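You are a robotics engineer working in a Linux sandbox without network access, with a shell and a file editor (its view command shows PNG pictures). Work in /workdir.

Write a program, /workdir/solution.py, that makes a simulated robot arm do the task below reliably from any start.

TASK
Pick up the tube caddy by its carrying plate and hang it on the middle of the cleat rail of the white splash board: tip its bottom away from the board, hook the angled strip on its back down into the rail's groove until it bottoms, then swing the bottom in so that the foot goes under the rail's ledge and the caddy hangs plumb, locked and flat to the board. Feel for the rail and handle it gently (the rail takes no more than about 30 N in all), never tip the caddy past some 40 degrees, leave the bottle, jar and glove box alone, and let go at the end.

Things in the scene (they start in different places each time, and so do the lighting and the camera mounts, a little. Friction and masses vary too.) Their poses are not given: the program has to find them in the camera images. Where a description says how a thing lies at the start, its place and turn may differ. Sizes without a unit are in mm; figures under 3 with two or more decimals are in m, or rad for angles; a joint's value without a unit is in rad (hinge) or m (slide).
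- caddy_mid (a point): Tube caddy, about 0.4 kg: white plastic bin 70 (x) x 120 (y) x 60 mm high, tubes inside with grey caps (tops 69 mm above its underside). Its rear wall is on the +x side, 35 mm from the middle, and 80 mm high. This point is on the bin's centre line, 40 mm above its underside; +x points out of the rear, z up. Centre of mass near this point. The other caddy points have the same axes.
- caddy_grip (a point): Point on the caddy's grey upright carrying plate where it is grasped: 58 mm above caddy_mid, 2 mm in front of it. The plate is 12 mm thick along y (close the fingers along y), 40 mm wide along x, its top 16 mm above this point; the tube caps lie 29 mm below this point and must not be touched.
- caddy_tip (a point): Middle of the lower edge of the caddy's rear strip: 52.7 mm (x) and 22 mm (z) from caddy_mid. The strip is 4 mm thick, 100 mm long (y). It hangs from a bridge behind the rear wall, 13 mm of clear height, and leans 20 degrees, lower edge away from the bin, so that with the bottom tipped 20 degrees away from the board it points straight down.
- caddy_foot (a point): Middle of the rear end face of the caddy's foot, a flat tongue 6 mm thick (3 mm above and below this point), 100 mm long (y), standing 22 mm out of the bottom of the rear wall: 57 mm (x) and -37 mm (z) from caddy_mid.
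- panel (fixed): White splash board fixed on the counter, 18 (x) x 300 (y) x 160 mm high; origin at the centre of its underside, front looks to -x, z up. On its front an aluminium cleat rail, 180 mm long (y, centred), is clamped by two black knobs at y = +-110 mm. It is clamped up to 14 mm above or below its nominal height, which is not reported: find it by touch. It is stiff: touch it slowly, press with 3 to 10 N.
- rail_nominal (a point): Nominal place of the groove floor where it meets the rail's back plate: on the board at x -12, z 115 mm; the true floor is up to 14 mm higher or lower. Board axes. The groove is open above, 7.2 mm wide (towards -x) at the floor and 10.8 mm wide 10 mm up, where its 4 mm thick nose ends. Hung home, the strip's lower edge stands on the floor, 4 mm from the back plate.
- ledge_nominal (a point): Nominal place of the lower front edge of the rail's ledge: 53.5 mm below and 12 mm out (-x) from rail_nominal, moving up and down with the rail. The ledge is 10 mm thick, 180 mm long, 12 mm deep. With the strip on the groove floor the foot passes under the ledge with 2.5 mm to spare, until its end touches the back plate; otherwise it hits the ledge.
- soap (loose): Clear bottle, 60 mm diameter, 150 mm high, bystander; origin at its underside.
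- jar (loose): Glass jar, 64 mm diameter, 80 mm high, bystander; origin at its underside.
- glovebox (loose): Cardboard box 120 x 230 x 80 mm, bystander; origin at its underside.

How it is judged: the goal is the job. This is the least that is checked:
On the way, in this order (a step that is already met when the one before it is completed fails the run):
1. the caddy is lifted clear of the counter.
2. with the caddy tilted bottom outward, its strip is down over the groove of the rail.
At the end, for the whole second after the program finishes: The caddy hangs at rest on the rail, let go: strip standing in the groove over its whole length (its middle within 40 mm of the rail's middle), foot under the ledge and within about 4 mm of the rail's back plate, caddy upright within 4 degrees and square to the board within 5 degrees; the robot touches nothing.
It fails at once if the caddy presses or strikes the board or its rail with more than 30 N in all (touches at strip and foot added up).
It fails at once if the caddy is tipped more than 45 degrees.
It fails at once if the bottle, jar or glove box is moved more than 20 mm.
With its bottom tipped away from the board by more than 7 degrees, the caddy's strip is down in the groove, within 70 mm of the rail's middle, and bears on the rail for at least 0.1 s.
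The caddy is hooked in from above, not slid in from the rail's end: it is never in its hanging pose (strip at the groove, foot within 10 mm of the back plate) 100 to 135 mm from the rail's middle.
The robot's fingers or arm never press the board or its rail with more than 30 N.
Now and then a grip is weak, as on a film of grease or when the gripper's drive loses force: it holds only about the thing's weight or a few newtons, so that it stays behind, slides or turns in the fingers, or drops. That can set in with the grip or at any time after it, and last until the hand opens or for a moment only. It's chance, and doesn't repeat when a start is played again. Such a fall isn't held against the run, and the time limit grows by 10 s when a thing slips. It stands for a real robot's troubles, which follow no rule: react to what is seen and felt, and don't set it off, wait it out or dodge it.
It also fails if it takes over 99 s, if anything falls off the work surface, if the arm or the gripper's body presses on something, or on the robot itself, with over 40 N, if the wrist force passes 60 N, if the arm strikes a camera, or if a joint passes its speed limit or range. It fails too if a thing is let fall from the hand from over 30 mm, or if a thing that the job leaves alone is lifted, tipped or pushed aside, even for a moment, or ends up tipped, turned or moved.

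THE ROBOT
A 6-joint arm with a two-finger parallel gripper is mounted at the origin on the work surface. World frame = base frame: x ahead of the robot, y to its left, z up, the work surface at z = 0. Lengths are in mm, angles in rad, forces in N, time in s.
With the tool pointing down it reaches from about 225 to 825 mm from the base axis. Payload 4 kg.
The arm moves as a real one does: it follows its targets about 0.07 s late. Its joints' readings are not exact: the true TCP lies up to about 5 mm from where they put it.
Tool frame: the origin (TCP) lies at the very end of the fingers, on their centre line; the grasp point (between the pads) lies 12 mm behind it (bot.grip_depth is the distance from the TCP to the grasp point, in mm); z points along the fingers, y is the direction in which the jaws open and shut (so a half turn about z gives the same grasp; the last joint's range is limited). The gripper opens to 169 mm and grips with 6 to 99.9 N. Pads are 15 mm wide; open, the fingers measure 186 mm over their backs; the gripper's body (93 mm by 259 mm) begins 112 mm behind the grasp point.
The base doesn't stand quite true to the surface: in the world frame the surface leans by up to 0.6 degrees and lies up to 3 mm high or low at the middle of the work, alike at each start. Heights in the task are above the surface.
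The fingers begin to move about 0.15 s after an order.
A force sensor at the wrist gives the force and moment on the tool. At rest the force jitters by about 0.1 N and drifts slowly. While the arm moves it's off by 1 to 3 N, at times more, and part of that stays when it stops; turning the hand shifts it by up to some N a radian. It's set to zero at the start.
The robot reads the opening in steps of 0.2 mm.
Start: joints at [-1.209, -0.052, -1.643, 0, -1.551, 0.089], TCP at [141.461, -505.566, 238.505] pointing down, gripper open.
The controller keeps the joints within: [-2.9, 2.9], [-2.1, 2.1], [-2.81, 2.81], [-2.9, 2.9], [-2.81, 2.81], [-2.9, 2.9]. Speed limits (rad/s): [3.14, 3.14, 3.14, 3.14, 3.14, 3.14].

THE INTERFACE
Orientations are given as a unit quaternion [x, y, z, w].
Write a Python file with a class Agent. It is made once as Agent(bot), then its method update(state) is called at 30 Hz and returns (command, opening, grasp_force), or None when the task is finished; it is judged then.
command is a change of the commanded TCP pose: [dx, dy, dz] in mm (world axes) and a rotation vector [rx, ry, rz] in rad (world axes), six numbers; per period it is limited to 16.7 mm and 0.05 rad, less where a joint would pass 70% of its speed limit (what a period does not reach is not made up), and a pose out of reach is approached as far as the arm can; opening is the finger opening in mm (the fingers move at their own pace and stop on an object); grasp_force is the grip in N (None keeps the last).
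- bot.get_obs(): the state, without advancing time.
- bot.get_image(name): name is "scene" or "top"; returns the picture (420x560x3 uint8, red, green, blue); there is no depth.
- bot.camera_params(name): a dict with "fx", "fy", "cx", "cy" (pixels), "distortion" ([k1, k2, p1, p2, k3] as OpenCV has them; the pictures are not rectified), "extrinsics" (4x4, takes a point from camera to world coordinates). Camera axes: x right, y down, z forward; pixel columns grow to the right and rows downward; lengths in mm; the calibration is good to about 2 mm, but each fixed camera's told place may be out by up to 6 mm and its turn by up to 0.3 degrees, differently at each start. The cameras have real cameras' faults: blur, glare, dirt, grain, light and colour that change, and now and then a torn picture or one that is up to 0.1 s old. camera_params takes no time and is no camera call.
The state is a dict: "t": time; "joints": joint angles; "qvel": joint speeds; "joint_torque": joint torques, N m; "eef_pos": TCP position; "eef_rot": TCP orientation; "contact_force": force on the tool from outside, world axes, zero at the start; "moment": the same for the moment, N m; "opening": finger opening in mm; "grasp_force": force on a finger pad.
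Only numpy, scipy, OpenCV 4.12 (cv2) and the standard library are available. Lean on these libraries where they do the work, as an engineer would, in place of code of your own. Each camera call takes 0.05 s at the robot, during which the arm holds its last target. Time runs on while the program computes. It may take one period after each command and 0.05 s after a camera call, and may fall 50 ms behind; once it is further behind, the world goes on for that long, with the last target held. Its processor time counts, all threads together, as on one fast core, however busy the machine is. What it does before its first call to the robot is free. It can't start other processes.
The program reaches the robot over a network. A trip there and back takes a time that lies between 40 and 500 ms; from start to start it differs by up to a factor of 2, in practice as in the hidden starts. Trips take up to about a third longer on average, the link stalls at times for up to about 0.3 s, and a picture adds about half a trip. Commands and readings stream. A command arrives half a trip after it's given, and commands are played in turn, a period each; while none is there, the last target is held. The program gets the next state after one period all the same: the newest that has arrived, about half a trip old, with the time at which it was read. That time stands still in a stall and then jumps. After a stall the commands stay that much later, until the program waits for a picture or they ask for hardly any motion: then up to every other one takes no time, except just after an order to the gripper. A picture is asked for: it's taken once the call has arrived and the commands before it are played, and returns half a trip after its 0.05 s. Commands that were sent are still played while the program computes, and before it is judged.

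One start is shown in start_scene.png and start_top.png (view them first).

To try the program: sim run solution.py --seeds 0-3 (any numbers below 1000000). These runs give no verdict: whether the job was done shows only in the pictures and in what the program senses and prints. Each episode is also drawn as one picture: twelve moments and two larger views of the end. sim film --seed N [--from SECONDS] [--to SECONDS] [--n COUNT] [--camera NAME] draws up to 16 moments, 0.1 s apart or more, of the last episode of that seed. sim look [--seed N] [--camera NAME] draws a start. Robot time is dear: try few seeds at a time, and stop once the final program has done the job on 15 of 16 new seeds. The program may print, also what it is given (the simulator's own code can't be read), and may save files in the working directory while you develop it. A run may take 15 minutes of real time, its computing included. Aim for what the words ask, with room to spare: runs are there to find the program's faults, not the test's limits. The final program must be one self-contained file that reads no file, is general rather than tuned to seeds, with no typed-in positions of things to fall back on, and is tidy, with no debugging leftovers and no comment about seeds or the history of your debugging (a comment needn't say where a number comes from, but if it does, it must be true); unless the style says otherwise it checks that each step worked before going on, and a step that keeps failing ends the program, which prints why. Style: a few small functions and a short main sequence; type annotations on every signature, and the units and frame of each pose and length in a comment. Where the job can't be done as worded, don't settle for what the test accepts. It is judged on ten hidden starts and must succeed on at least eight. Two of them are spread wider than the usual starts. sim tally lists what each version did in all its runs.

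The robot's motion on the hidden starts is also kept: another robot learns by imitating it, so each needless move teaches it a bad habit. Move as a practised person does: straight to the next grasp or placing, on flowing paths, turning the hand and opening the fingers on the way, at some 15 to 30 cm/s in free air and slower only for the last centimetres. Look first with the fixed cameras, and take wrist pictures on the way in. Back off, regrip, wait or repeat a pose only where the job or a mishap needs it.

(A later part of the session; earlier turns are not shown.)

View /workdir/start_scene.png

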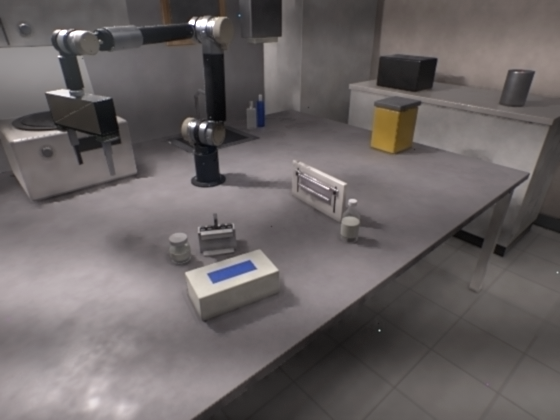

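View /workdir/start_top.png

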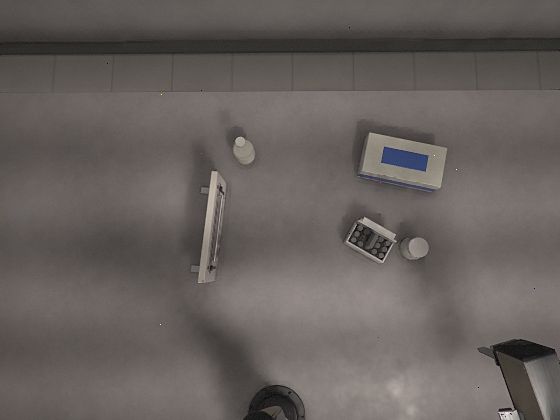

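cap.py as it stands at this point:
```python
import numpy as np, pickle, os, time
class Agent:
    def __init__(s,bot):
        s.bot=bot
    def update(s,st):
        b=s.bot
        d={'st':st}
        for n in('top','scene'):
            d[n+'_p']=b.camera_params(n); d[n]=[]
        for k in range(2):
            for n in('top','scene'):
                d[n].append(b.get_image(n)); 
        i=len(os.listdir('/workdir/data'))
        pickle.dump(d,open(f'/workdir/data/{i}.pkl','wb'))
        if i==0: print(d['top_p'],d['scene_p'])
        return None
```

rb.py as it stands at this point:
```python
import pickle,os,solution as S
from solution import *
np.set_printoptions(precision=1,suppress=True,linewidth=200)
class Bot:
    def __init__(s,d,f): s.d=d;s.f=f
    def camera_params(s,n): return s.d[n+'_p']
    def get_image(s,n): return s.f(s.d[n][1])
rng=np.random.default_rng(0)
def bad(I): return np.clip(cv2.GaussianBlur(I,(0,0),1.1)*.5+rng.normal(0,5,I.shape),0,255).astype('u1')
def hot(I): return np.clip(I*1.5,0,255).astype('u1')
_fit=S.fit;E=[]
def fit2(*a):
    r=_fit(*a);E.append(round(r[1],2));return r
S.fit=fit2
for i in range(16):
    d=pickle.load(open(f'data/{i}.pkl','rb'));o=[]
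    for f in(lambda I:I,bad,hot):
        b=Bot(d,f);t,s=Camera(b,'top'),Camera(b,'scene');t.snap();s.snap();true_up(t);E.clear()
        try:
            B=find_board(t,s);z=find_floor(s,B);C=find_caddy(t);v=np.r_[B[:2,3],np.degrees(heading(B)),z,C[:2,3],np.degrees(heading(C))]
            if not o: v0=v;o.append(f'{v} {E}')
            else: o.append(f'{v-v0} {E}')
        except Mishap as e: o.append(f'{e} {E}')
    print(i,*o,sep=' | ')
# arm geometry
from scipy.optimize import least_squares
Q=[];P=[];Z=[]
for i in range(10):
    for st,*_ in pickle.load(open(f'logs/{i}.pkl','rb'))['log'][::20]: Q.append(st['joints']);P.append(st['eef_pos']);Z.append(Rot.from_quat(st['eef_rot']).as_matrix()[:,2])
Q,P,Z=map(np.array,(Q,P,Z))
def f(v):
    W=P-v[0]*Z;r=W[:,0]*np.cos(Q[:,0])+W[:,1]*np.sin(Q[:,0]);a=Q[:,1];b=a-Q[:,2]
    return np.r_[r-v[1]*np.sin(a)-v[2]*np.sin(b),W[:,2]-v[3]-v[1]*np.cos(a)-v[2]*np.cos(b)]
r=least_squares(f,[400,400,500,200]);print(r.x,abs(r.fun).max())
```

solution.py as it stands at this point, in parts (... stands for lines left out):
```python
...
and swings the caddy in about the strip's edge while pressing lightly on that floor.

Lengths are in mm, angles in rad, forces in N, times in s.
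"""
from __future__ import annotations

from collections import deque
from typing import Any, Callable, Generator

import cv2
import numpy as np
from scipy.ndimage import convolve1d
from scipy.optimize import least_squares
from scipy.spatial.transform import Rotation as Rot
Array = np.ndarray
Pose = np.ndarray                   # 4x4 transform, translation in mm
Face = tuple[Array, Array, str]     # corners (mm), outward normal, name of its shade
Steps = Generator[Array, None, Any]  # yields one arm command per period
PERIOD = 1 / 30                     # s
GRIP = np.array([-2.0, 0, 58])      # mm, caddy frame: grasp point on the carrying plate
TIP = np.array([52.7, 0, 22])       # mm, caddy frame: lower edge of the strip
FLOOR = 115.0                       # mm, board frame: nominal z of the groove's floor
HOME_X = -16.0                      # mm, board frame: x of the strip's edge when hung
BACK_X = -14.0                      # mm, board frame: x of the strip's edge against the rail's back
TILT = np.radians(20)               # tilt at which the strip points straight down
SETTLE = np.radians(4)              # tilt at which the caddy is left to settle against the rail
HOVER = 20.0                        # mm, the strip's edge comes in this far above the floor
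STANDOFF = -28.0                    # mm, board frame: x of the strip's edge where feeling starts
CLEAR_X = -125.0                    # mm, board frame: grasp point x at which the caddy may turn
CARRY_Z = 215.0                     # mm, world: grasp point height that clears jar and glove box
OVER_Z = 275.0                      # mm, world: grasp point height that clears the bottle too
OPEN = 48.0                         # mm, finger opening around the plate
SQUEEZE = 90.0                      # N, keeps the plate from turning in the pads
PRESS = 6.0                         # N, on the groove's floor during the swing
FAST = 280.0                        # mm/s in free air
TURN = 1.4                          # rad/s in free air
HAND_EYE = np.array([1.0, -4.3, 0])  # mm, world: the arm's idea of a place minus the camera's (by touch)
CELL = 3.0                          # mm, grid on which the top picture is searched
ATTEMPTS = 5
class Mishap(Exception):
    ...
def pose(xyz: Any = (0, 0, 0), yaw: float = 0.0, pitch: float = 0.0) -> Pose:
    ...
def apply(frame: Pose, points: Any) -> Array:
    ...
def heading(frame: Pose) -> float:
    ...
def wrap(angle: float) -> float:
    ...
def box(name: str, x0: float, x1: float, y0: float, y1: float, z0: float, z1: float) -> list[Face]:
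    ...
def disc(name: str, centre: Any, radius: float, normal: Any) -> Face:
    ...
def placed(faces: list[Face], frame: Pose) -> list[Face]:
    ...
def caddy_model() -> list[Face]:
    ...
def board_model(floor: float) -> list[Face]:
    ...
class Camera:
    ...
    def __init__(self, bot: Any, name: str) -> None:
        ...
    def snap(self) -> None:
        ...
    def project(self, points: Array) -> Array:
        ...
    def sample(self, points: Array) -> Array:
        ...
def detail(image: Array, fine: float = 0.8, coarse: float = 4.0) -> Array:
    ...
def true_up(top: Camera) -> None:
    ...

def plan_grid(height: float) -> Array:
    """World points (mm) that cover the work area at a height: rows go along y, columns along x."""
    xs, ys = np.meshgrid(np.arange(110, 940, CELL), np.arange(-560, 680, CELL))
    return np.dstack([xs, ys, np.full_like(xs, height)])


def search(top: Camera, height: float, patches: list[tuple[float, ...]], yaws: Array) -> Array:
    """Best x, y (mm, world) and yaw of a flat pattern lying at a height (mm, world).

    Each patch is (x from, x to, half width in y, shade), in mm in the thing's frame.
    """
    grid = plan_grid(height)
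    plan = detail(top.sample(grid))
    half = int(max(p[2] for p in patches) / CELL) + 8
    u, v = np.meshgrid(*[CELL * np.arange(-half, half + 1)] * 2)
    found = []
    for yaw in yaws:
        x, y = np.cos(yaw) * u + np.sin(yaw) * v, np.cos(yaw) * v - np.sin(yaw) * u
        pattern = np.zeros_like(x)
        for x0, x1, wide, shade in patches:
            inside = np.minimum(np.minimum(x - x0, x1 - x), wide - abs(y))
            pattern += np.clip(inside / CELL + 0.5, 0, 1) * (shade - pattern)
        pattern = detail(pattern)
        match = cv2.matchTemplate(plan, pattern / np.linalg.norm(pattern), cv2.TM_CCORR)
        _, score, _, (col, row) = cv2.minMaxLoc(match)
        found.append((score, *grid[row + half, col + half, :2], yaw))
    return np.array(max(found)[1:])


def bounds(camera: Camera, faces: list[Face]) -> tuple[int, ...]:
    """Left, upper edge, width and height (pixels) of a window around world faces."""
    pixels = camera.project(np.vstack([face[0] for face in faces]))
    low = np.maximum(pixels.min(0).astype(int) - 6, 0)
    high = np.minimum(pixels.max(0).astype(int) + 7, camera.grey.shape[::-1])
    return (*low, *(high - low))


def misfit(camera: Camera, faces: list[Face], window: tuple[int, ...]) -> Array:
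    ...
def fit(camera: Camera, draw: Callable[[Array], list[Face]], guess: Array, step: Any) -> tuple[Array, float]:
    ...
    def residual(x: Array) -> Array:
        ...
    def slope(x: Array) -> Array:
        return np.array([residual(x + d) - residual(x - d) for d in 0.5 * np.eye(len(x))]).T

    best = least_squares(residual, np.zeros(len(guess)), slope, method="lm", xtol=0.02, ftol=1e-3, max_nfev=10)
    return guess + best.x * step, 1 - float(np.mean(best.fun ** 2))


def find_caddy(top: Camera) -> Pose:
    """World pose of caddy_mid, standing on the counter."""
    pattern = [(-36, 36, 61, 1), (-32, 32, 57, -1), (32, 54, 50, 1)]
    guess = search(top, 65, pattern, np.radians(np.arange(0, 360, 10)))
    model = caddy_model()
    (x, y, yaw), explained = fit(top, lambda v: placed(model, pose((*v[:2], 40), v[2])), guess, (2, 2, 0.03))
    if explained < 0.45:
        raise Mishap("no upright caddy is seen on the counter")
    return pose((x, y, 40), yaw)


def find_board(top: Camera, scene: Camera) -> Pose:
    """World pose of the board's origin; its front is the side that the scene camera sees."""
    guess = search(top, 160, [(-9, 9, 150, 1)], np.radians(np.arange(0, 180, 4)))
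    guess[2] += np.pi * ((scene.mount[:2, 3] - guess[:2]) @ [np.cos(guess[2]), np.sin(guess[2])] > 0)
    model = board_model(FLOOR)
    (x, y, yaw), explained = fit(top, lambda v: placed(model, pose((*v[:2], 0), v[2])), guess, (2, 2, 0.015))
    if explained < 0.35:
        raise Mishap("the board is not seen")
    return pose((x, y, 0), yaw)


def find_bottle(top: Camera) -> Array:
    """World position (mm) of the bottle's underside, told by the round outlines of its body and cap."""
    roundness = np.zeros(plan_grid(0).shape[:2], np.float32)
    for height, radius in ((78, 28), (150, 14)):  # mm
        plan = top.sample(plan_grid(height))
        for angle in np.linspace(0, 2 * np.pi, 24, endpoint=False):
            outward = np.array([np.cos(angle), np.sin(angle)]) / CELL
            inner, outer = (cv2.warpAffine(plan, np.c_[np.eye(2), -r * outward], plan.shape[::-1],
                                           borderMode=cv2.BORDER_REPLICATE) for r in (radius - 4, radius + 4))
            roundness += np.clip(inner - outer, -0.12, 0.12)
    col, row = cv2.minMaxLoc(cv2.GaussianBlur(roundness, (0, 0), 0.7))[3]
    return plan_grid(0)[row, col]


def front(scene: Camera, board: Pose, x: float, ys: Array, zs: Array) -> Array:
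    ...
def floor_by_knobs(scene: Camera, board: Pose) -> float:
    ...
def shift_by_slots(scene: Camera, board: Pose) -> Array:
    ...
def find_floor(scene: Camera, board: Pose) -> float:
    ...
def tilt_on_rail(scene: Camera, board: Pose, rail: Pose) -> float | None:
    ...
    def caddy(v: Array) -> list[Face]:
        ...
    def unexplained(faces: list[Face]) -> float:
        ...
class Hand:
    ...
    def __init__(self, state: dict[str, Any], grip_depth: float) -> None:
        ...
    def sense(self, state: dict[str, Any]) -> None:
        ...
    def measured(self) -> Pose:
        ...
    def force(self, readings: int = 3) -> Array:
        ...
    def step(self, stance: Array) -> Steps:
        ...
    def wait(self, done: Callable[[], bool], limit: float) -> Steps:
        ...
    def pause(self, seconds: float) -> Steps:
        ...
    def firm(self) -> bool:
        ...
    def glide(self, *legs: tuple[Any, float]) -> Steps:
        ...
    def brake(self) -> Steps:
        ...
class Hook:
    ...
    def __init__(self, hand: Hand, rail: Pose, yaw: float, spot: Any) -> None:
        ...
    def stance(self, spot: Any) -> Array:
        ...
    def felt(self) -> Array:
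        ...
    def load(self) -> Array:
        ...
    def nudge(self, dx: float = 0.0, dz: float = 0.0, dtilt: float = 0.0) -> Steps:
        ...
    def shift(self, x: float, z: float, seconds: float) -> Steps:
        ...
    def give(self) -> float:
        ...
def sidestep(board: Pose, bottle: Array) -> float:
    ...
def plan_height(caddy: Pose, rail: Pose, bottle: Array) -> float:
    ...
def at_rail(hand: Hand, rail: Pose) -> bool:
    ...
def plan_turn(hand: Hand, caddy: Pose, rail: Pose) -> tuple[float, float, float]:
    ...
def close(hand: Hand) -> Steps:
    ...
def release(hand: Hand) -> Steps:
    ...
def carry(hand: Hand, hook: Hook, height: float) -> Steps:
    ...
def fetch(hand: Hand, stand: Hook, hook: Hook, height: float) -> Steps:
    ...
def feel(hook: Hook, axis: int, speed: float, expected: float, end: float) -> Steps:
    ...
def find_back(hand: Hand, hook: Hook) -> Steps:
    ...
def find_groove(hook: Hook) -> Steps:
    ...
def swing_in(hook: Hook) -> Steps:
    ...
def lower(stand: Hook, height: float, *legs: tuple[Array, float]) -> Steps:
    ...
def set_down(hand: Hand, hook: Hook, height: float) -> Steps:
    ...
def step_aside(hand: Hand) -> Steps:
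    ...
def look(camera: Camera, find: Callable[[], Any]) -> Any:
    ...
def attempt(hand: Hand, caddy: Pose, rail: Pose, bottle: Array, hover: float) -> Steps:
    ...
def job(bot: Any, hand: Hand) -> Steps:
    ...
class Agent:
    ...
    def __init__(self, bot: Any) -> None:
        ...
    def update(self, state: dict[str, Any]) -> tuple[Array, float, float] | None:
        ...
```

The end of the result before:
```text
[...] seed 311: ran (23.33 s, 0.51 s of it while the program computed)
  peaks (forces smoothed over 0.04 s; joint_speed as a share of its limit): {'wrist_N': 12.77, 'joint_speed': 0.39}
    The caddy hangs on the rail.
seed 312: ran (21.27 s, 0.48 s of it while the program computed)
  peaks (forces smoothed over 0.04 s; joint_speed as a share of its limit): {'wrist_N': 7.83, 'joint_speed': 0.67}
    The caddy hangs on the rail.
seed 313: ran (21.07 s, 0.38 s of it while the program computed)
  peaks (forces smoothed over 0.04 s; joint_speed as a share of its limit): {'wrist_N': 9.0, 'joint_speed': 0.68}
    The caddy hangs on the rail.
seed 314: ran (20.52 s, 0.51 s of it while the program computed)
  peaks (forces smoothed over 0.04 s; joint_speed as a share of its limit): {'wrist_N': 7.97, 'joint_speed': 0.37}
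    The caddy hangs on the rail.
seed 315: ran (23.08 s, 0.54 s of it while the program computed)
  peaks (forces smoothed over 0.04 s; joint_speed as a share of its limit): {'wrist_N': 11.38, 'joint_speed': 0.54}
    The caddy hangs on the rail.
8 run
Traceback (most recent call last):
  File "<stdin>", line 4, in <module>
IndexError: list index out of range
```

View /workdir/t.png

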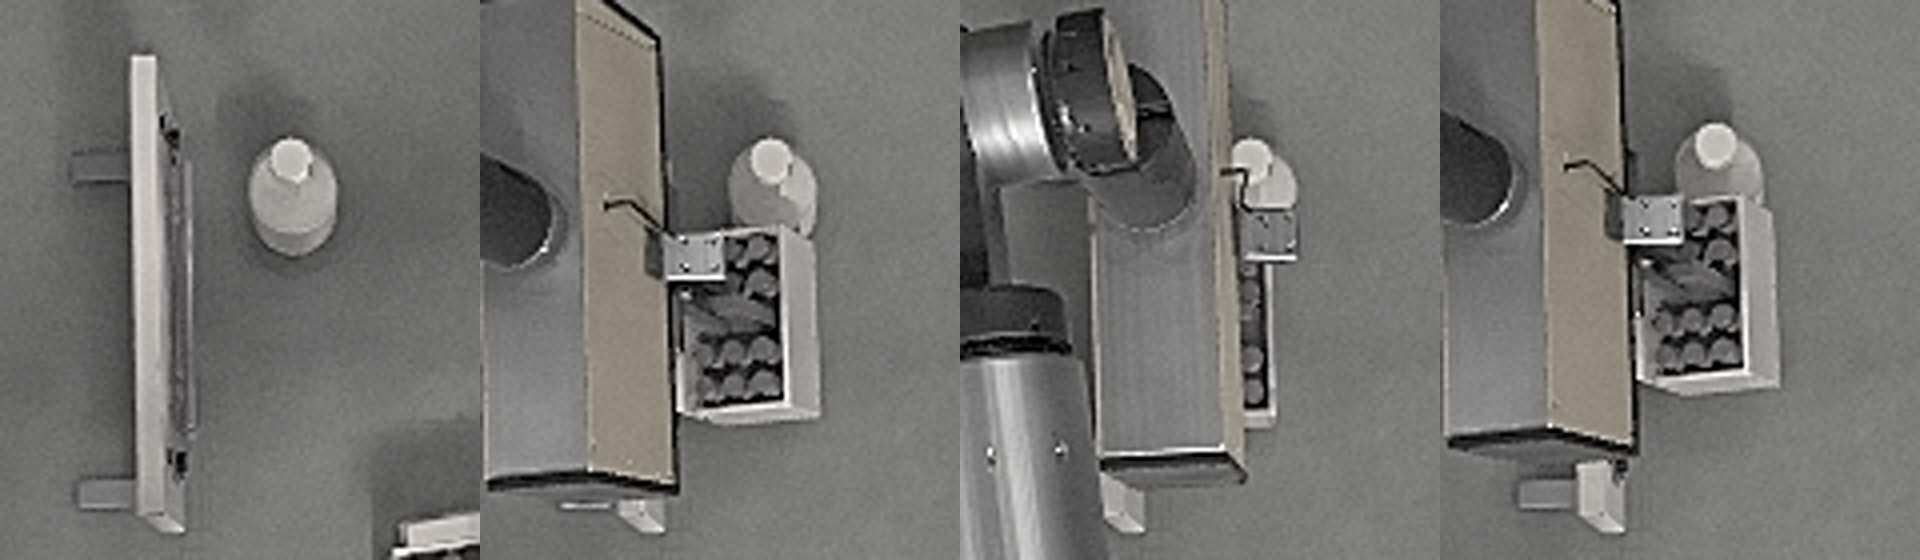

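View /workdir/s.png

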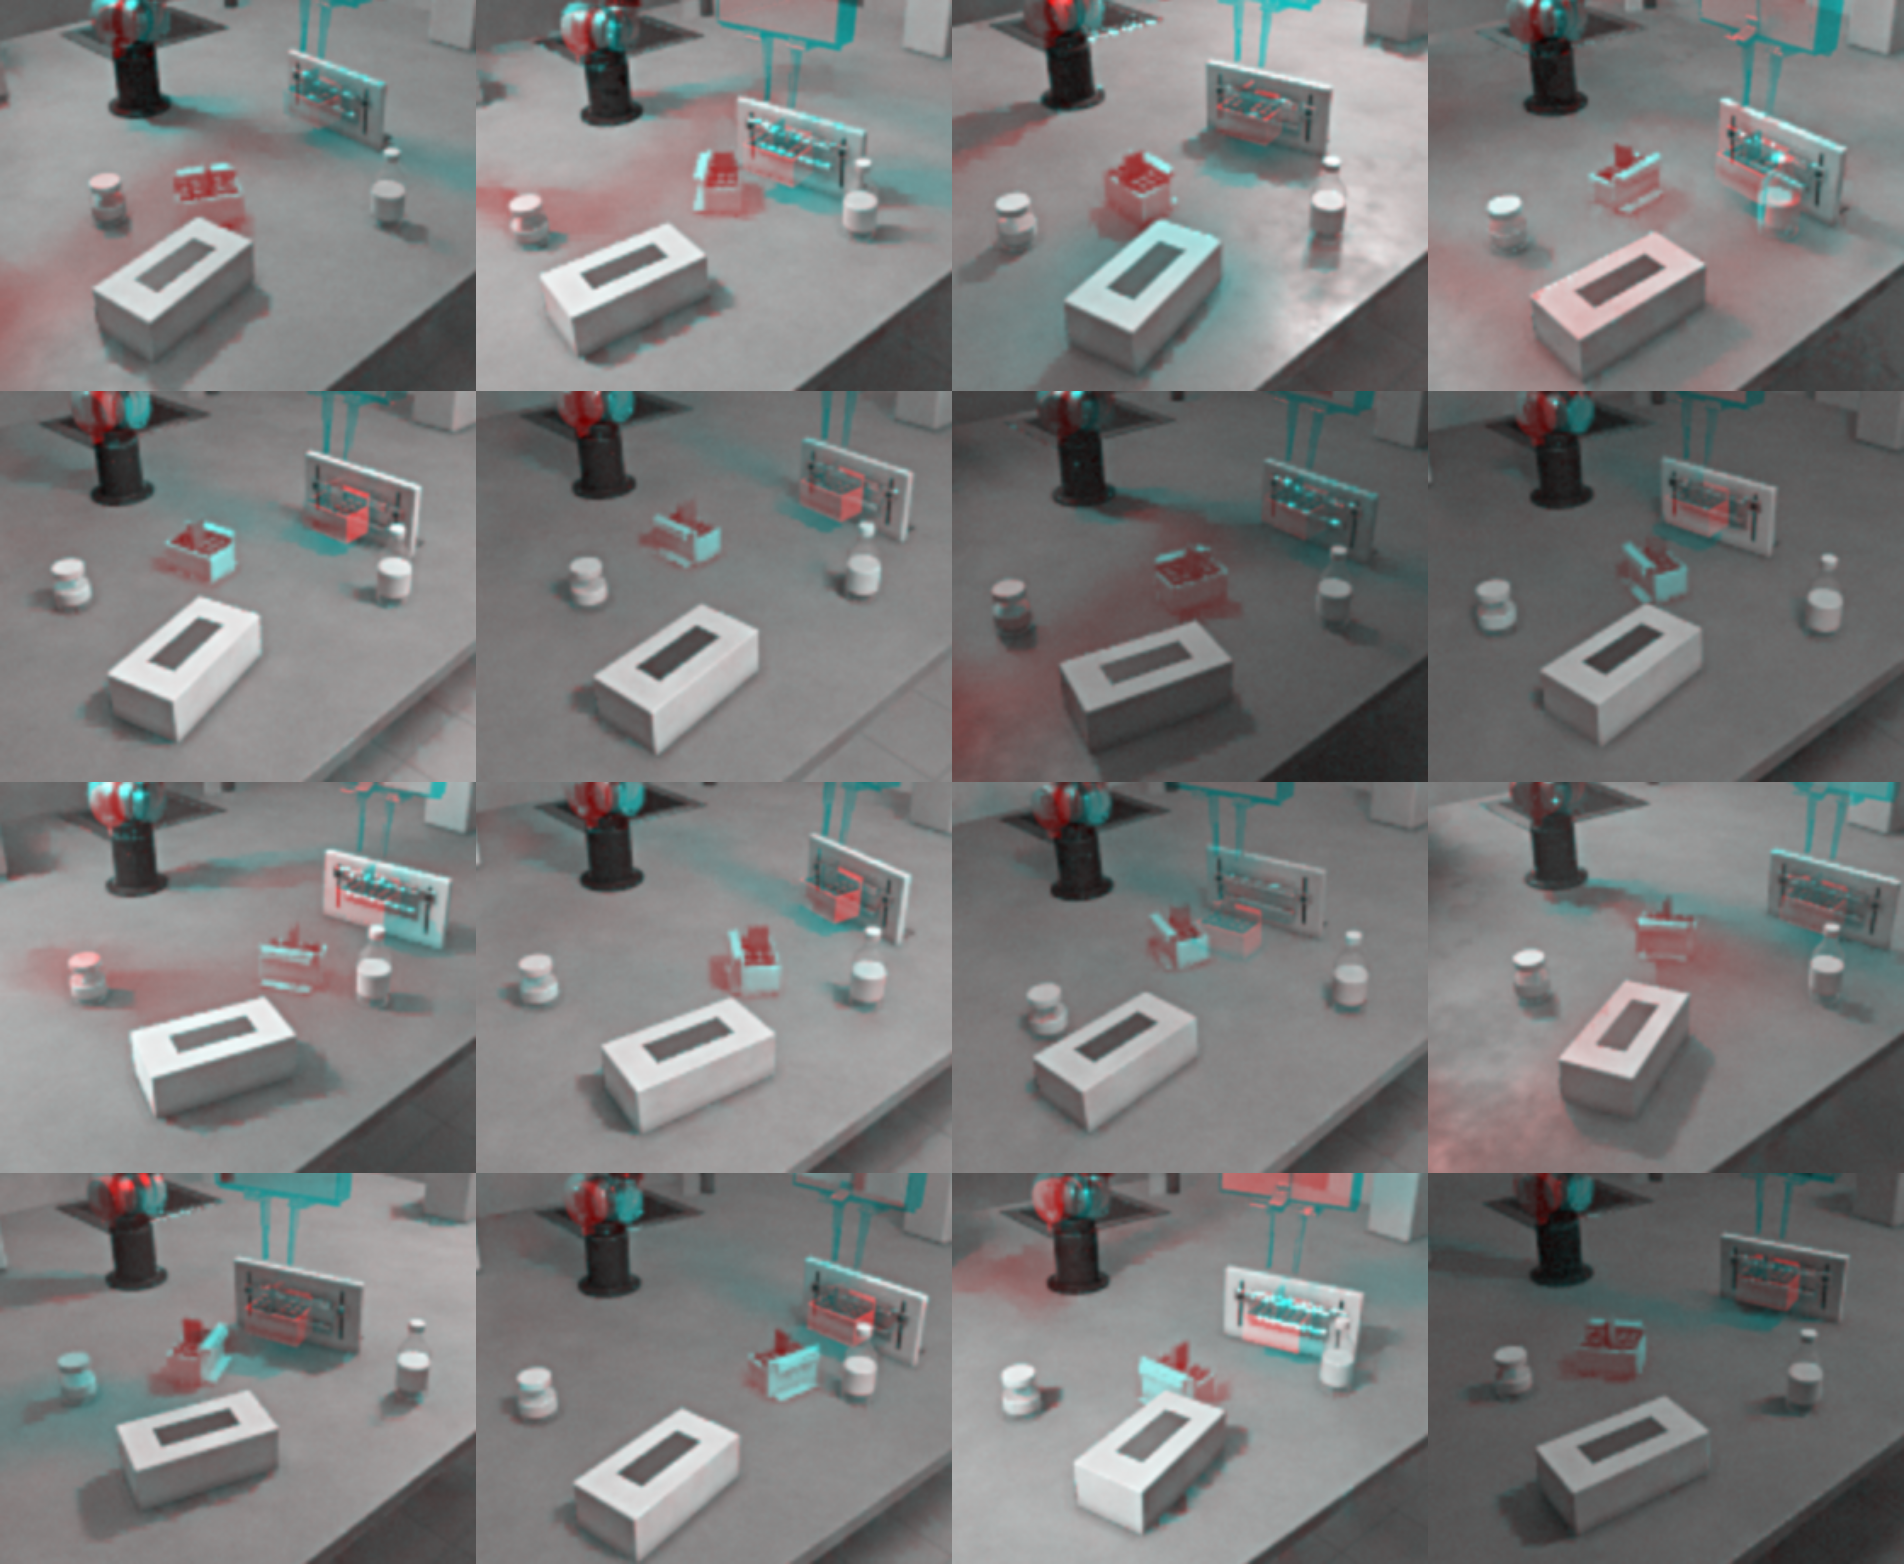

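```bash
cd /workdir; ls pics | grep _3[01][0-9].png; sim run cap.py --seeds 301-301 | head -1; ls data | wc -l; cat > mont.py <<'E'
import cv2,glob,numpy as np,sys,os
L=[];M=[]
for s in range(int(sys.argv[1]),int(sys.argv[1])+16):
    f=sorted(glob.glob(f'pics/film_*_{s}.png'),key=os.path.getmtime)
    I=cv2.imread(f[-1]) if f else np.zeros((1125,1200,3),'u1')
    L.append(cv2.resize(I[815:1005,750:1030],None,fx=1.7,fy=1.7,interpolation=cv2.INTER_CUBIC))
    a=cv2.resize(I[:225,:300],(600,450))[140:370,140:420];b=I[675:,600:][140:370,140:420]
    M.append(cv2.resize(np.dstack([cv2.cvtColor(a,6),cv2.cvtColor(a,6),cv2.cvtColor(cv2.GaussianBlur(b,(0,0),.8),6)]),None,fx=1.5,fy=1.5))
for n,K in(('ends',L),('overlay',M)): cv2.imwrite(n+'.png',np.vstack([np.hstack(K[i:i+4]) for i in range(0,16,4)]))
E
python3 mont.py 300; cat > c.py <<'E'
exec(open('rb.py').read().split("_fit=S.fit")[0])
d=pickle.load(open('data/16.pkl','rb'));t=Camera(Bot(d,lambda I:I),'top');t.snap();true_up(t)
g=search(t,65,[(-36,36,61,1),(-32,32,57,-1),(32,54,50,1)],np.radians(np.arange(0,360,10)));m=caddy_model()
print(g,t.project(np.r_[g[:2],65]),fit(t,lambda v:placed(m,pose((*v[:2],40),v[2])),g,(2,2,.03)))
cv2.imwrite('c.png',cv2.resize(d['top'][1][...,::-1],None,fx=2.5,fy=2.5,interpolation=cv2.INTER_CUBIC))
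E
python3 c.py
```

View /workdir/c.png

View /workdir/overlay.png

```text
film_84_300.png
film_84_302.png
film_84_303.png
film_84_304.png
film_84_305.png
film_84_306.png
film_84_307.png
film_92_308.png
film_92_309.png
film_92_310.png
film_92_311.png
film_92_312.png
film_92_313.png
film_92_314.png
film_92_315.png
seed 301: ran (2.66 s)
17
[479.  271.    5.1] [176.7 247.2] (array([479.9, 269.4,   5.1]), 0.163554228567519)
```

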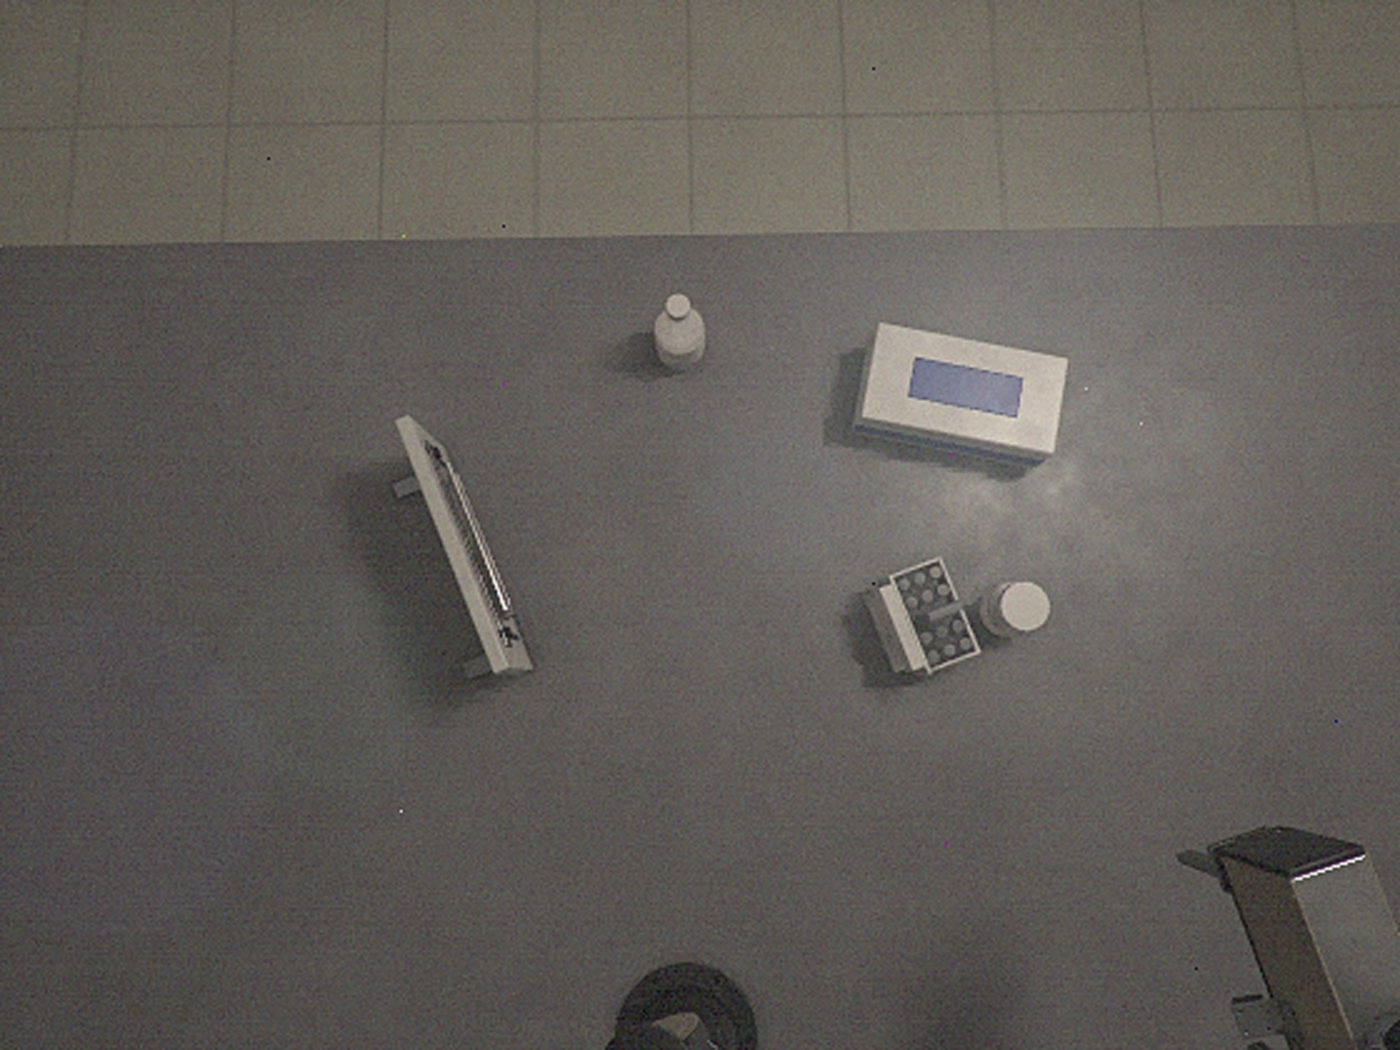

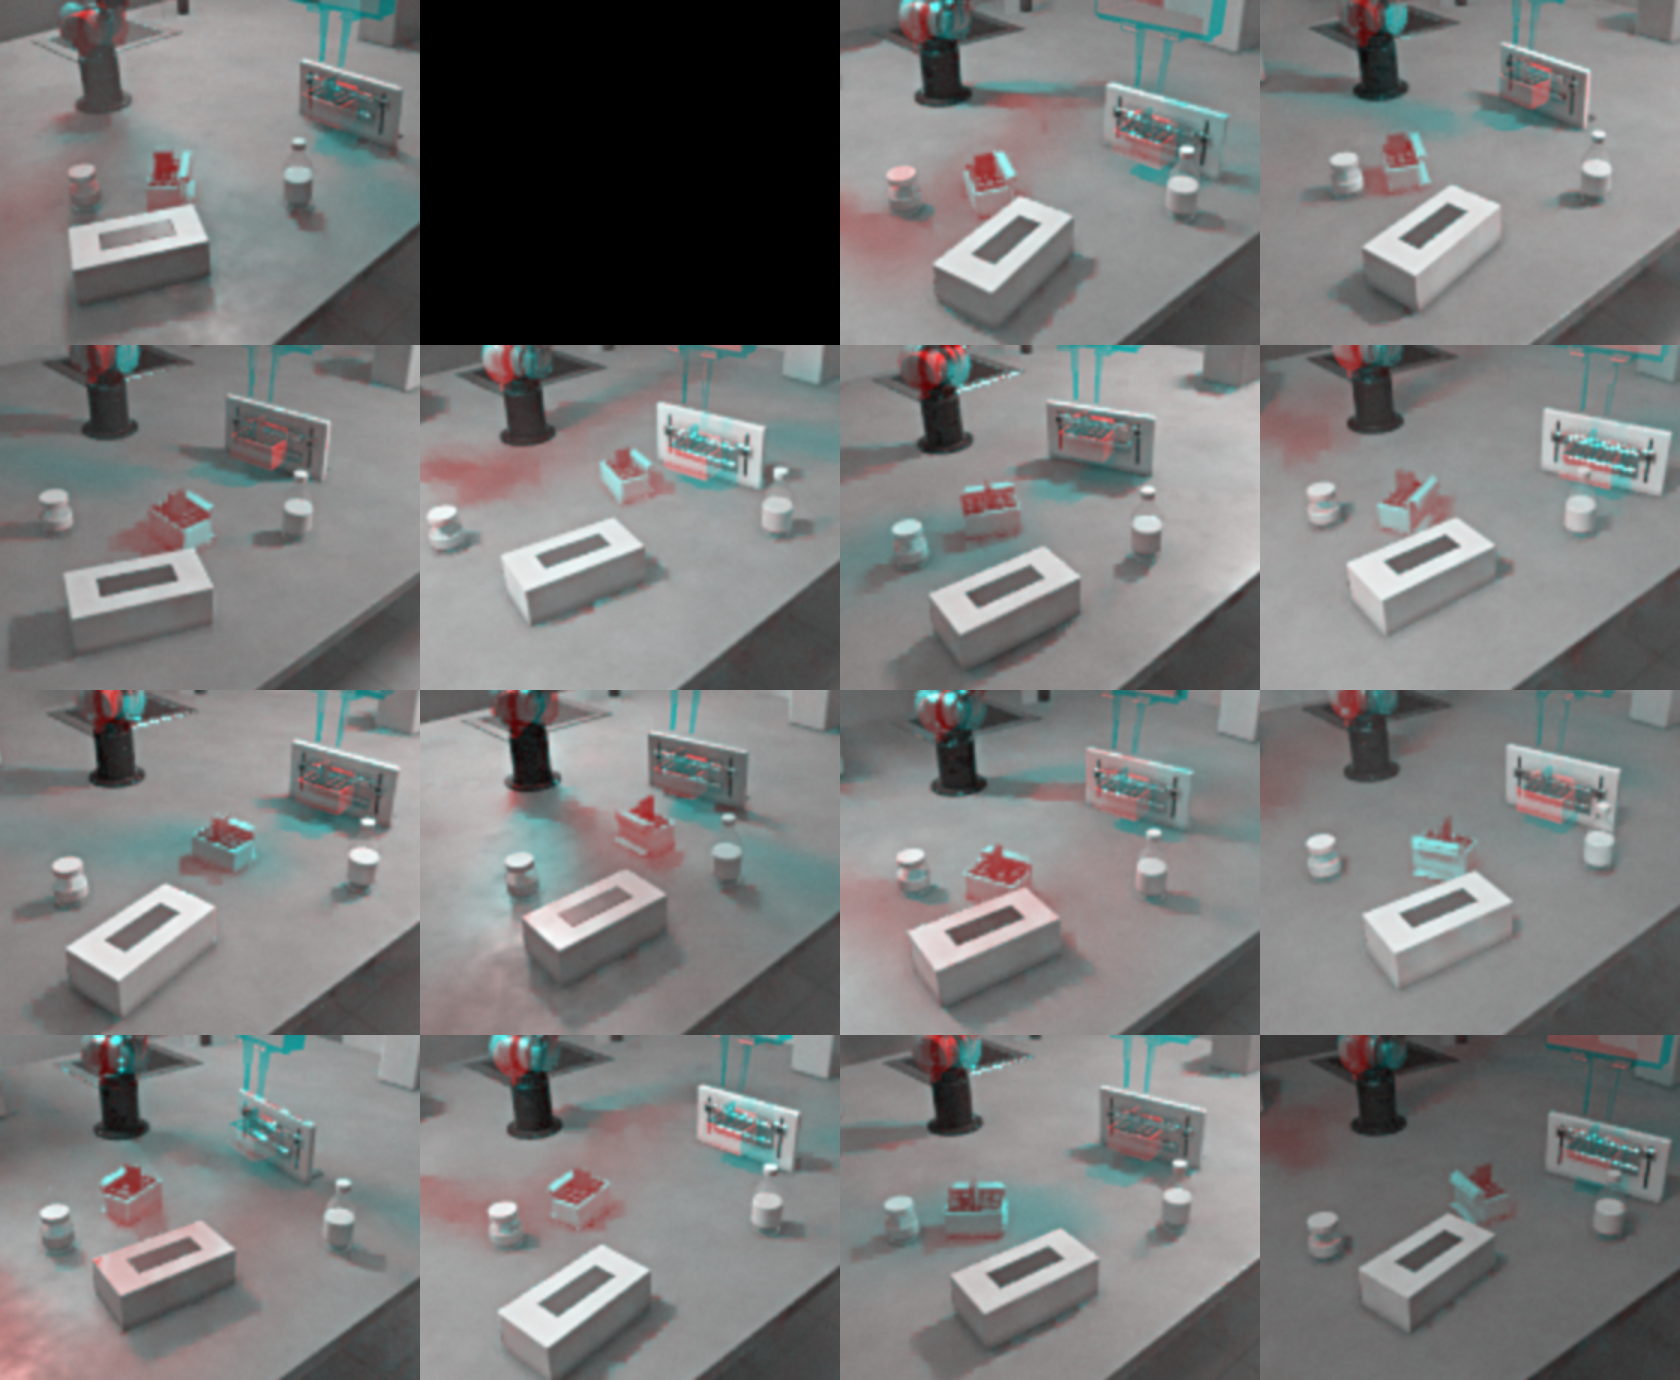

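```bash
cd /workdir; cp solution.py prev.py; python3 - <<'E'
s=open('solution.py').read()
def rep(a,b,n=1):
    global s
    assert s.count(a)==n,a
    s=s.replace(a,b)
def between(a,b,new):
    global s
    i=s.index(a);j=s.index(b);s=s[:i]+new+s[j:]
rep("Callable, Generator","Callable, Generator, Iterator")
rep('''yaws: Array) -> Array:
    """Best x, y (mm, world) and yaw of a flat pattern lying at a height (mm, world).''','''yaws: Array) -> Iterator[Array]:
    """The likeliest x, y (mm, world) and yaw of a flat pattern lying at a height (mm, world), best first.''')
rep("    found = []\n","    matches = []\n")
between("        match = cv2.matchTemplate(plan, pattern","def bounds",'''        matches.append(cv2.matchTemplate(plan, pattern / np.linalg.norm(pattern), cv2.TM_CCORR))
    score = np.max(matches, axis=0)
    for _ in range(8):
        col, row = cv2.minMaxLoc(score)[3]
        yield np.r_[grid[row + half, col + half, :2], yaws[np.argmax([m[row, col] for m in matches])]]
        cv2.circle(score, (col, row), half, 0.0, cv2.FILLED)


''')
between("def find_caddy","def find_bottle",'''def find_caddy(top: Camera) -> Pose:
    """World pose of caddy_mid, standing on the counter."""
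    pattern = [(-36, 36, 61, 1), (-32, 32, 57, -1), (32, 54, 50, 1)]
    model = caddy_model()
    for guess in search(top, 65, pattern, np.radians(np.arange(0, 360, 10))):
        (x, y, yaw), explained = fit(top, lambda v: placed(model, pose((*v[:2], 40), v[2])), guess, (2, 2, 0.03))
        if explained > 0.45:
            return pose((x, y, 40), yaw)
    raise Mishap("no upright caddy is seen on the counter")


def find_board(top: Camera, scene: Camera) -> Pose:
    """World pose of the board's origin; its front is the side that the scene camera sees."""
    model = board_model(FLOOR)
    for guess in search(top, 160, [(-9, 9, 150, 1)], np.radians(np.arange(0, 180, 4))):
        guess[2] += np.pi * ((scene.mount[:2, 3] - guess[:2]) @ [np.cos(guess[2]), np.sin(guess[2])] > 0)
        (x, y, yaw), explained = fit(top, lambda v: placed(model, pose((*v[:2], 0), v[2])), guess, (2, 2, 0.015))
        if explained > 0.42:
            return pose((x, y, 0), yaw)
    raise Mishap("the board is not seen")


''')
open('solution.py','w').write(s)
E
awk 'length>120' solution.py; cat > c2.py <<'E'
exec(open('rb.py').read().split("_fit=S.fit")[0])
cams=[]
for i in range(17):
    d=pickle.load(open(f'data/{i}.pkl','rb'));t=Camera(Bot(d,lambda I:I),'top');t.snap();true_up(t);cams.append(t)
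sc=Camera(Bot(d,None),'scene')
for i in range(14,len(os.listdir('logs'))):
    d=pickle.load(open(f'logs/{i}.pkl','rb'));c=Camera.__new__(Camera);_,c.grey,c.mount,c.params=d['imgs'][0];cams.append(c)
cm,bm=caddy_model(),board_model(FLOOR);import itertools
for k,t in enumerate(cams):
    fc=lambda g:round(fit(t,lambda v:placed(cm,pose((*v[:2],40),v[2])),g,(2,2,.03))[1],2)
    G=list(itertools.islice(search(t,65,[(-36,36,61,1),(-32,32,57,-1),(32,54,50,1)],np.radians(np.arange(0,360,10))),4));e=[fc(g) for g in G]
    b=[]
    for g in itertools.islice(search(t,160,[(-9,9,150,1)],np.radians(np.arange(0,180,4))),3):
        g[2]+=np.pi*((sc.mount[:2,3]-g[:2])@[np.cos(g[2]),np.sin(g[2])]>0);b.append(round(fit(t,lambda v:placed(bm,pose((*v[:2],0),v[2])),g,(2,2,.015))[1],2))
    print(k,'caddy',e,'flipped',fc(G[int(np.argmax(e))]+[0,0,np.pi]),'board',b)
t=cams[16];C=find_caddy(t);print(C[:3,3],np.degrees(heading(C)),t.project(C[:3,3])*2.5)
E
OMP_NUM_THREADS=1 OPENBLAS_NUM_THREADS=1 python3 c2.py
```

```text
0 caddy [0.74, 0.24, 0.27, 0.26] flipped 0.46 board [0.64, 0.19, 0.2]
1 caddy [0.72, 0.19, 0.42, 0.36] flipped 0.47 board [0.83, 0.29, 0.31]
2 caddy [0.69, 0.19, 0.3, 0.17] flipped 0.46 board [0.69, 0.1, 0.15]
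3 caddy [0.72, 0.18, 0.37, 0.35] flipped 0.51 board [0.7, 0.32, 0.11]
4 caddy [0.78, 0.21, 0.3, 0.44] flipped 0.54 board [0.72, 0.16, 0.17]
5 caddy [0.7, 0.11, 0.44, 0.45] flipped 0.4 board [0.85, 0.11, 0.35]
6 caddy [0.76, 0.09, 0.26, 0.42] flipped 0.57 board [0.78, 0.08, 0.25]
7 caddy [0.66, 0.31, 0.25, 0.31] flipped 0.3 board [0.67, 0.36, 0.22]
8 caddy [0.7, 0.23, 0.24, 0.35] flipped 0.48 board [0.76, 0.29, 0.29]
9 caddy [0.69, 0.27, 0.27, 0.21] flipped 0.46 board [0.56, 0.22, 0.12]
10 caddy [0.71, 0.11, 0.26, 0.29] flipped 0.47 board [0.75, 0.14, 0.13]
11 caddy [0.78, 0.27, 0.43, 0.21] flipped 0.59 board [0.81, 0.29, 0.14]
12 caddy [0.67, 0.2, 0.1, 0.21] flipped 0.51 board [0.8, 0.38, 0.14]
13 caddy [0.77, 0.1, 0.28, 0.34] flipped 0.53 board [0.62, 0.15, 0.11]
14 caddy [0.76, 0.22, 0.27, 0.2] flipped 0.45 board [0.78, 0.34, 0.25]
15 caddy [0.59, 0.25, 0.37, 0.27] flipped 0.48 board [0.82, 0.48, 0.19]
16 caddy [0.16, 0.16, 0.29, 0.53] flipped 0.28 board [0.76, 0.25, 0.24]
17 caddy [0.69, 0.27, 0.39, 0.27] flipped 0.54 board [0.82, 0.12, 0.2]
18 caddy [0.67, 0.25, 0.26, 0.25] flipped 0.46 board [0.7, 0.31, 0.26]
19 caddy [0.74, 0.23, 0.27, 0.13] flipped 0.34 board [0.6, 0.22, 0.23]
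20 caddy [0.71, 0.06, 0.24, 0.29] flipped 0.46 board [0.78, 0.06, 0.09]
21 caddy [0.7, 0.3, 0.26, 0.27] flipped 0.53 board [0.81, 0.37, 0.27]
22 caddy [0.77, 0.12, 0.32, 0.28] flipped 0.52 board [0.78, 0.13, 0.26]
23 caddy [0.74, 0.33, 0.25, 0.15] flipped 0.45 board [0.76, 0.14, 0.17]
24 caddy [0.62, 0.38, 0.24, 0.23] flipped 0.47 board [0.79, 0.17, 0.12]
25 caddy [0.77, 0.2, 0.17, 0.41] flipped 0.6 board [0.86, 0.36, 0.24]
26 caddy [0.73, 0.22, 0.27, 0.22] flipped 0.41 board [0.84, 0.16, 0.55]
27 caddy [0.74, 0.18, 0.25, 0.26] flipped 0.48 board [0.67, 0.4, 0.16]
28 caddy [0.68, 0.33, 0.32, 0.16] flipped 0.49 board [0.73, 0.16, 0.17]
29 caddy [0.65, 0.3, 0.39, 0.26] flipped 0.47 board [0.72, 0.14, 0.29]
30 caddy [0.66, 0.22, 0.21, 0.37] flipped 0.52 board [0.84, 0.29, 0.29]
31 caddy [0.66, 0.22, 0.21, 0.37] flipped 0.52 board [0.84, 0.29, 0.29]
32 caddy [0.69, 0.27, 0.23, 0.22] flipped 0.54 board [0.81, 0.09, 0.5]
33 caddy [0.68, 0.21, 0.26, 0.24] flipped 0.51 board [0.75, 0.17, 0.22]
34 caddy [0.72, 0.28, 0.22, 0.37] flipped 0.51 board [0.84, 0.42, 0.3]
35 caddy [0.67, 0.34, 0.19, 0.36] flipped 0.42 board [0.74, 0.33, 0.18]
36 caddy [0.76, 0.24, 0.26, 0.44] flipped 0.58 board [0.86, 0.11, 0.17]
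[ 477.8 -296.5   40. ] 109.84039292738395 [927.6 614.3]
```

```bash
cd /workdir; cat > c3.py <<'E'
exec(open('c2.py').read().split("cm,bm=")[0])
import copy
def maps(t,h,patches,yaws,mode):
    grid=plan_grid(h);plan=detail(t.sample(grid))
    if mode[0]=='tanh': plan=np.tanh(plan/mode[1])
    if mode[0]=='loc': plan=plan/np.sqrt(cv2.GaussianBlur(plan**2,(0,0),8)+mode[1]**2)
    half=int(max(p[2] for p in patches)/CELL)+8;u,v=np.meshgrid(*[CELL*np.arange(-half,half+1)]*2);M=[]
    for yaw in yaws:
        x,y=np.cos(yaw)*u+np.sin(yaw)*v,np.cos(yaw)*v-np.sin(yaw)*u;p=np.zeros_like(x)
        for x0,x1,w,sh in patches: p+=np.clip(np.minimum(np.minimum(x-x0,x1-x),w-abs(y))/CELL+.5,0,1)*(sh-p)
        p=detail(p);M.append(cv2.matchTemplate(plan,p/np.linalg.norm(p),cv2.TM_CCOEFF_NORMED if mode[0]=='ncc' else cv2.TM_CCORR))
    return np.array(M),grid[half:-half,half:-half]
tr=[(find_caddy(t),find_board(t,sc)) for t in cams]
for mode in(('raw',),('ncc',),('tanh',.1),('tanh',.05),('loc',.04)):
    o=[]
    for t,(C,B) in zip(cams,tr):
        r=[]
        for T,h,p,ya in((C,65,[(-36,36,61,1),(-32,32,57,-1),(32,54,50,1)],np.radians(np.arange(0,360,10))),(B,160,[(-9,9,150,1)],np.radians(np.arange(0,180,4)))):
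            M,g=maps(t,h,p,ya,mode);d=np.linalg.norm(g[...,:2]-T[:2,3],axis=2);S_=M.max(0);r.append(S_[d<12].max()/S_[d>(84 if h==65 else 170)].max())
            if h==65: ok=np.cos(ya-heading(T))>.9;r.append(M[ok][:,d<12].max()/M[~ok][:,d<40].max())
        o.append(r)
    o=np.array(o);print(mode,'min',o.min(0).round(2).tolist(),'median',np.median(o,0).round(2).tolist(),'glare',o[16].round(2).tolist())
E
OMP_NUM_THREADS=1 OPENBLAS_NUM_THREADS=1 python3 c3.py
```

```text
('raw',) min [0.9599999785423279, 1.2100000381469727, 1.2899999618530273] median [1.6100000143051147, 1.3899999856948853, 2.049999952316284] glare [0.9599999785423279, 1.8600000143051147, 2.2899999618530273]
('ncc',) min [0.9200000166893005, 1.2100000381469727, 1.4800000190734863] median [1.2599999904632568, 1.3899999856948853, 1.7100000381469727] glare [1.0, 1.850000023841858, 1.7999999523162842]
('tanh', 0.1) min [0.9100000262260437, 1.1799999475479126, 1.590000033378601] median [1.2799999713897705, 1.4299999475479126, 1.9500000476837158] glare [0.9900000095367432, 1.809999942779541, 2.119999885559082]
('tanh', 0.05) min [0.8399999737739563, 1.149999976158142, 1.590000033378601] median [1.159999966621399, 1.5099999904632568, 1.909999966621399] glare [0.8999999761581421, 1.75, 1.940000057220459]
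('loc', 0.04) min [0.9200000166893005, 1.1699999570846558, 1.4800000190734863] median [1.3899999856948853, 1.3600000143051147, 1.9299999475479126] glare [1.1200000047683716, 1.649999976158142, 1.9299999475479126]
```

```bash
cd /workdir; python3 - <<'E'
s=open('solution.py').read()
i=s.index("def find_caddy");j=s.index("def find_bottle")
s=s[:i]+'''def find_caddy(top: Camera) -> Pose:
    """World pose of caddy_mid, standing on the counter: the first clear fit, or else the best one."""
    pattern = [(-36, 36, 61, 1), (-32, 32, 57, -1), (32, 54, 50, 1)]
    model = caddy_model()
    fits = []
    for guess in search(top, 65, pattern, np.radians(np.arange(0, 360, 10))):
        fits.append(fit(top, lambda v: placed(model, pose((*v[:2], 40), v[2])), guess, (2, 2, 0.03)))
        if fits[-1][1] > 0.55:
            break
    (x, y, yaw), explained = max(fits, key=lambda found: found[1])
    if explained < 0.46:
        raise Mishap("no upright caddy is seen on the counter")
    return pose((x, y, 40), yaw)


def find_board(top: Camera, scene: Camera) -> Pose:
    """World pose of the board's origin; its front is the side that the scene camera sees."""
    guess = next(search(top, 160, [(-9, 9, 150, 1)], np.radians(np.arange(0, 180, 4))))
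    guess[2] += np.pi * ((scene.mount[:2, 3] - guess[:2]) @ [np.cos(guess[2]), np.sin(guess[2])] > 0)
    model = board_model(FLOOR)
    (x, y, yaw), explained = fit(top, lambda v: placed(model, pose((*v[:2], 0), v[2])), guess, (2, 2, 0.015))
    if explained < 0.35:
        raise Mishap("the board is not seen")
    return pose((x, y, 0), yaw)


'''+s[j:]
open('solution.py','w').write(s)
E
sim run solution.py --seeds 301-301 | grep -v -e drawn -e printed:; sim run solution.py --seeds 400-407 | grep -v -e drawn -e printed:
```

```text
seed 301: ran (18.22 s, 1.16 s of it while the program computed)
  peaks (forces smoothed over 0.04 s; joint_speed as a share of its limit): {'wrist_N': 12.02, 'joint_speed': 0.21}
    The caddy hangs on the rail.
1 run
seed 400: ran (21.78 s, 0.45 s of it while the program computed)
  peaks (forces smoothed over 0.04 s; joint_speed as a share of its limit): {'wrist_N': 7.48, 'joint_speed': 0.64}
    The caddy hangs on the rail.
seed 401: ran (19.94 s, 0.52 s of it while the program computed)
  peaks (forces smoothed over 0.04 s; joint_speed as a share of its limit): {'wrist_N': 7.88, 'joint_speed': 0.28}
    The caddy hangs on the rail.
seed 402: ran (20.35 s, 0.49 s of it while the program computed)
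  peaks (forces smoothed over 0.04 s; joint_speed as a share of its limit): {'wrist_N': 6.74, 'joint_speed': 0.24}
    The caddy hangs on the rail.
seed 403: ran (18.72 s, 0.67 s of it while the program computed)
  peaks (forces smoothed over 0.04 s; joint_speed as a share of its limit): {'wrist_N': 7.95, 'joint_speed': 0.41}
    The caddy hangs on the rail.
seed 404: ran (22.73 s, 0.5 s of it while the program computed)
  peaks (forces smoothed over 0.04 s; joint_speed as a share of its limit): {'wrist_N': 8.39, 'joint_speed': 0.39}
    The caddy hangs on the rail.
seed 405: ran (20.57 s, 0.79 s of it while the program computed)
  peaks (forces smoothed over 0.04 s; joint_speed as a share of its limit): {'wrist_N': 11.51, 'joint_speed': 0.31}
    The caddy hangs on the rail.
seed 406: ran (29.8 s, 0.41 s of it while the program computed)
  peaks (forces smoothed over 0.04 s; joint_speed as a share of its limit): {'wrist_N': 11.38, 'joint_speed': 0.53}
    The grip is weak; gripping anew.
    The caddy hangs on the rail.
seed 407: ran (20.37 s, 0.51 s of it while the program computed)
  peaks (forces smoothed over 0.04 s; joint_speed as a share of its limit): {'wrist_N': 12.34, 'joint_speed': 0.51}
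    The caddy hangs on the rail.
8 run
```

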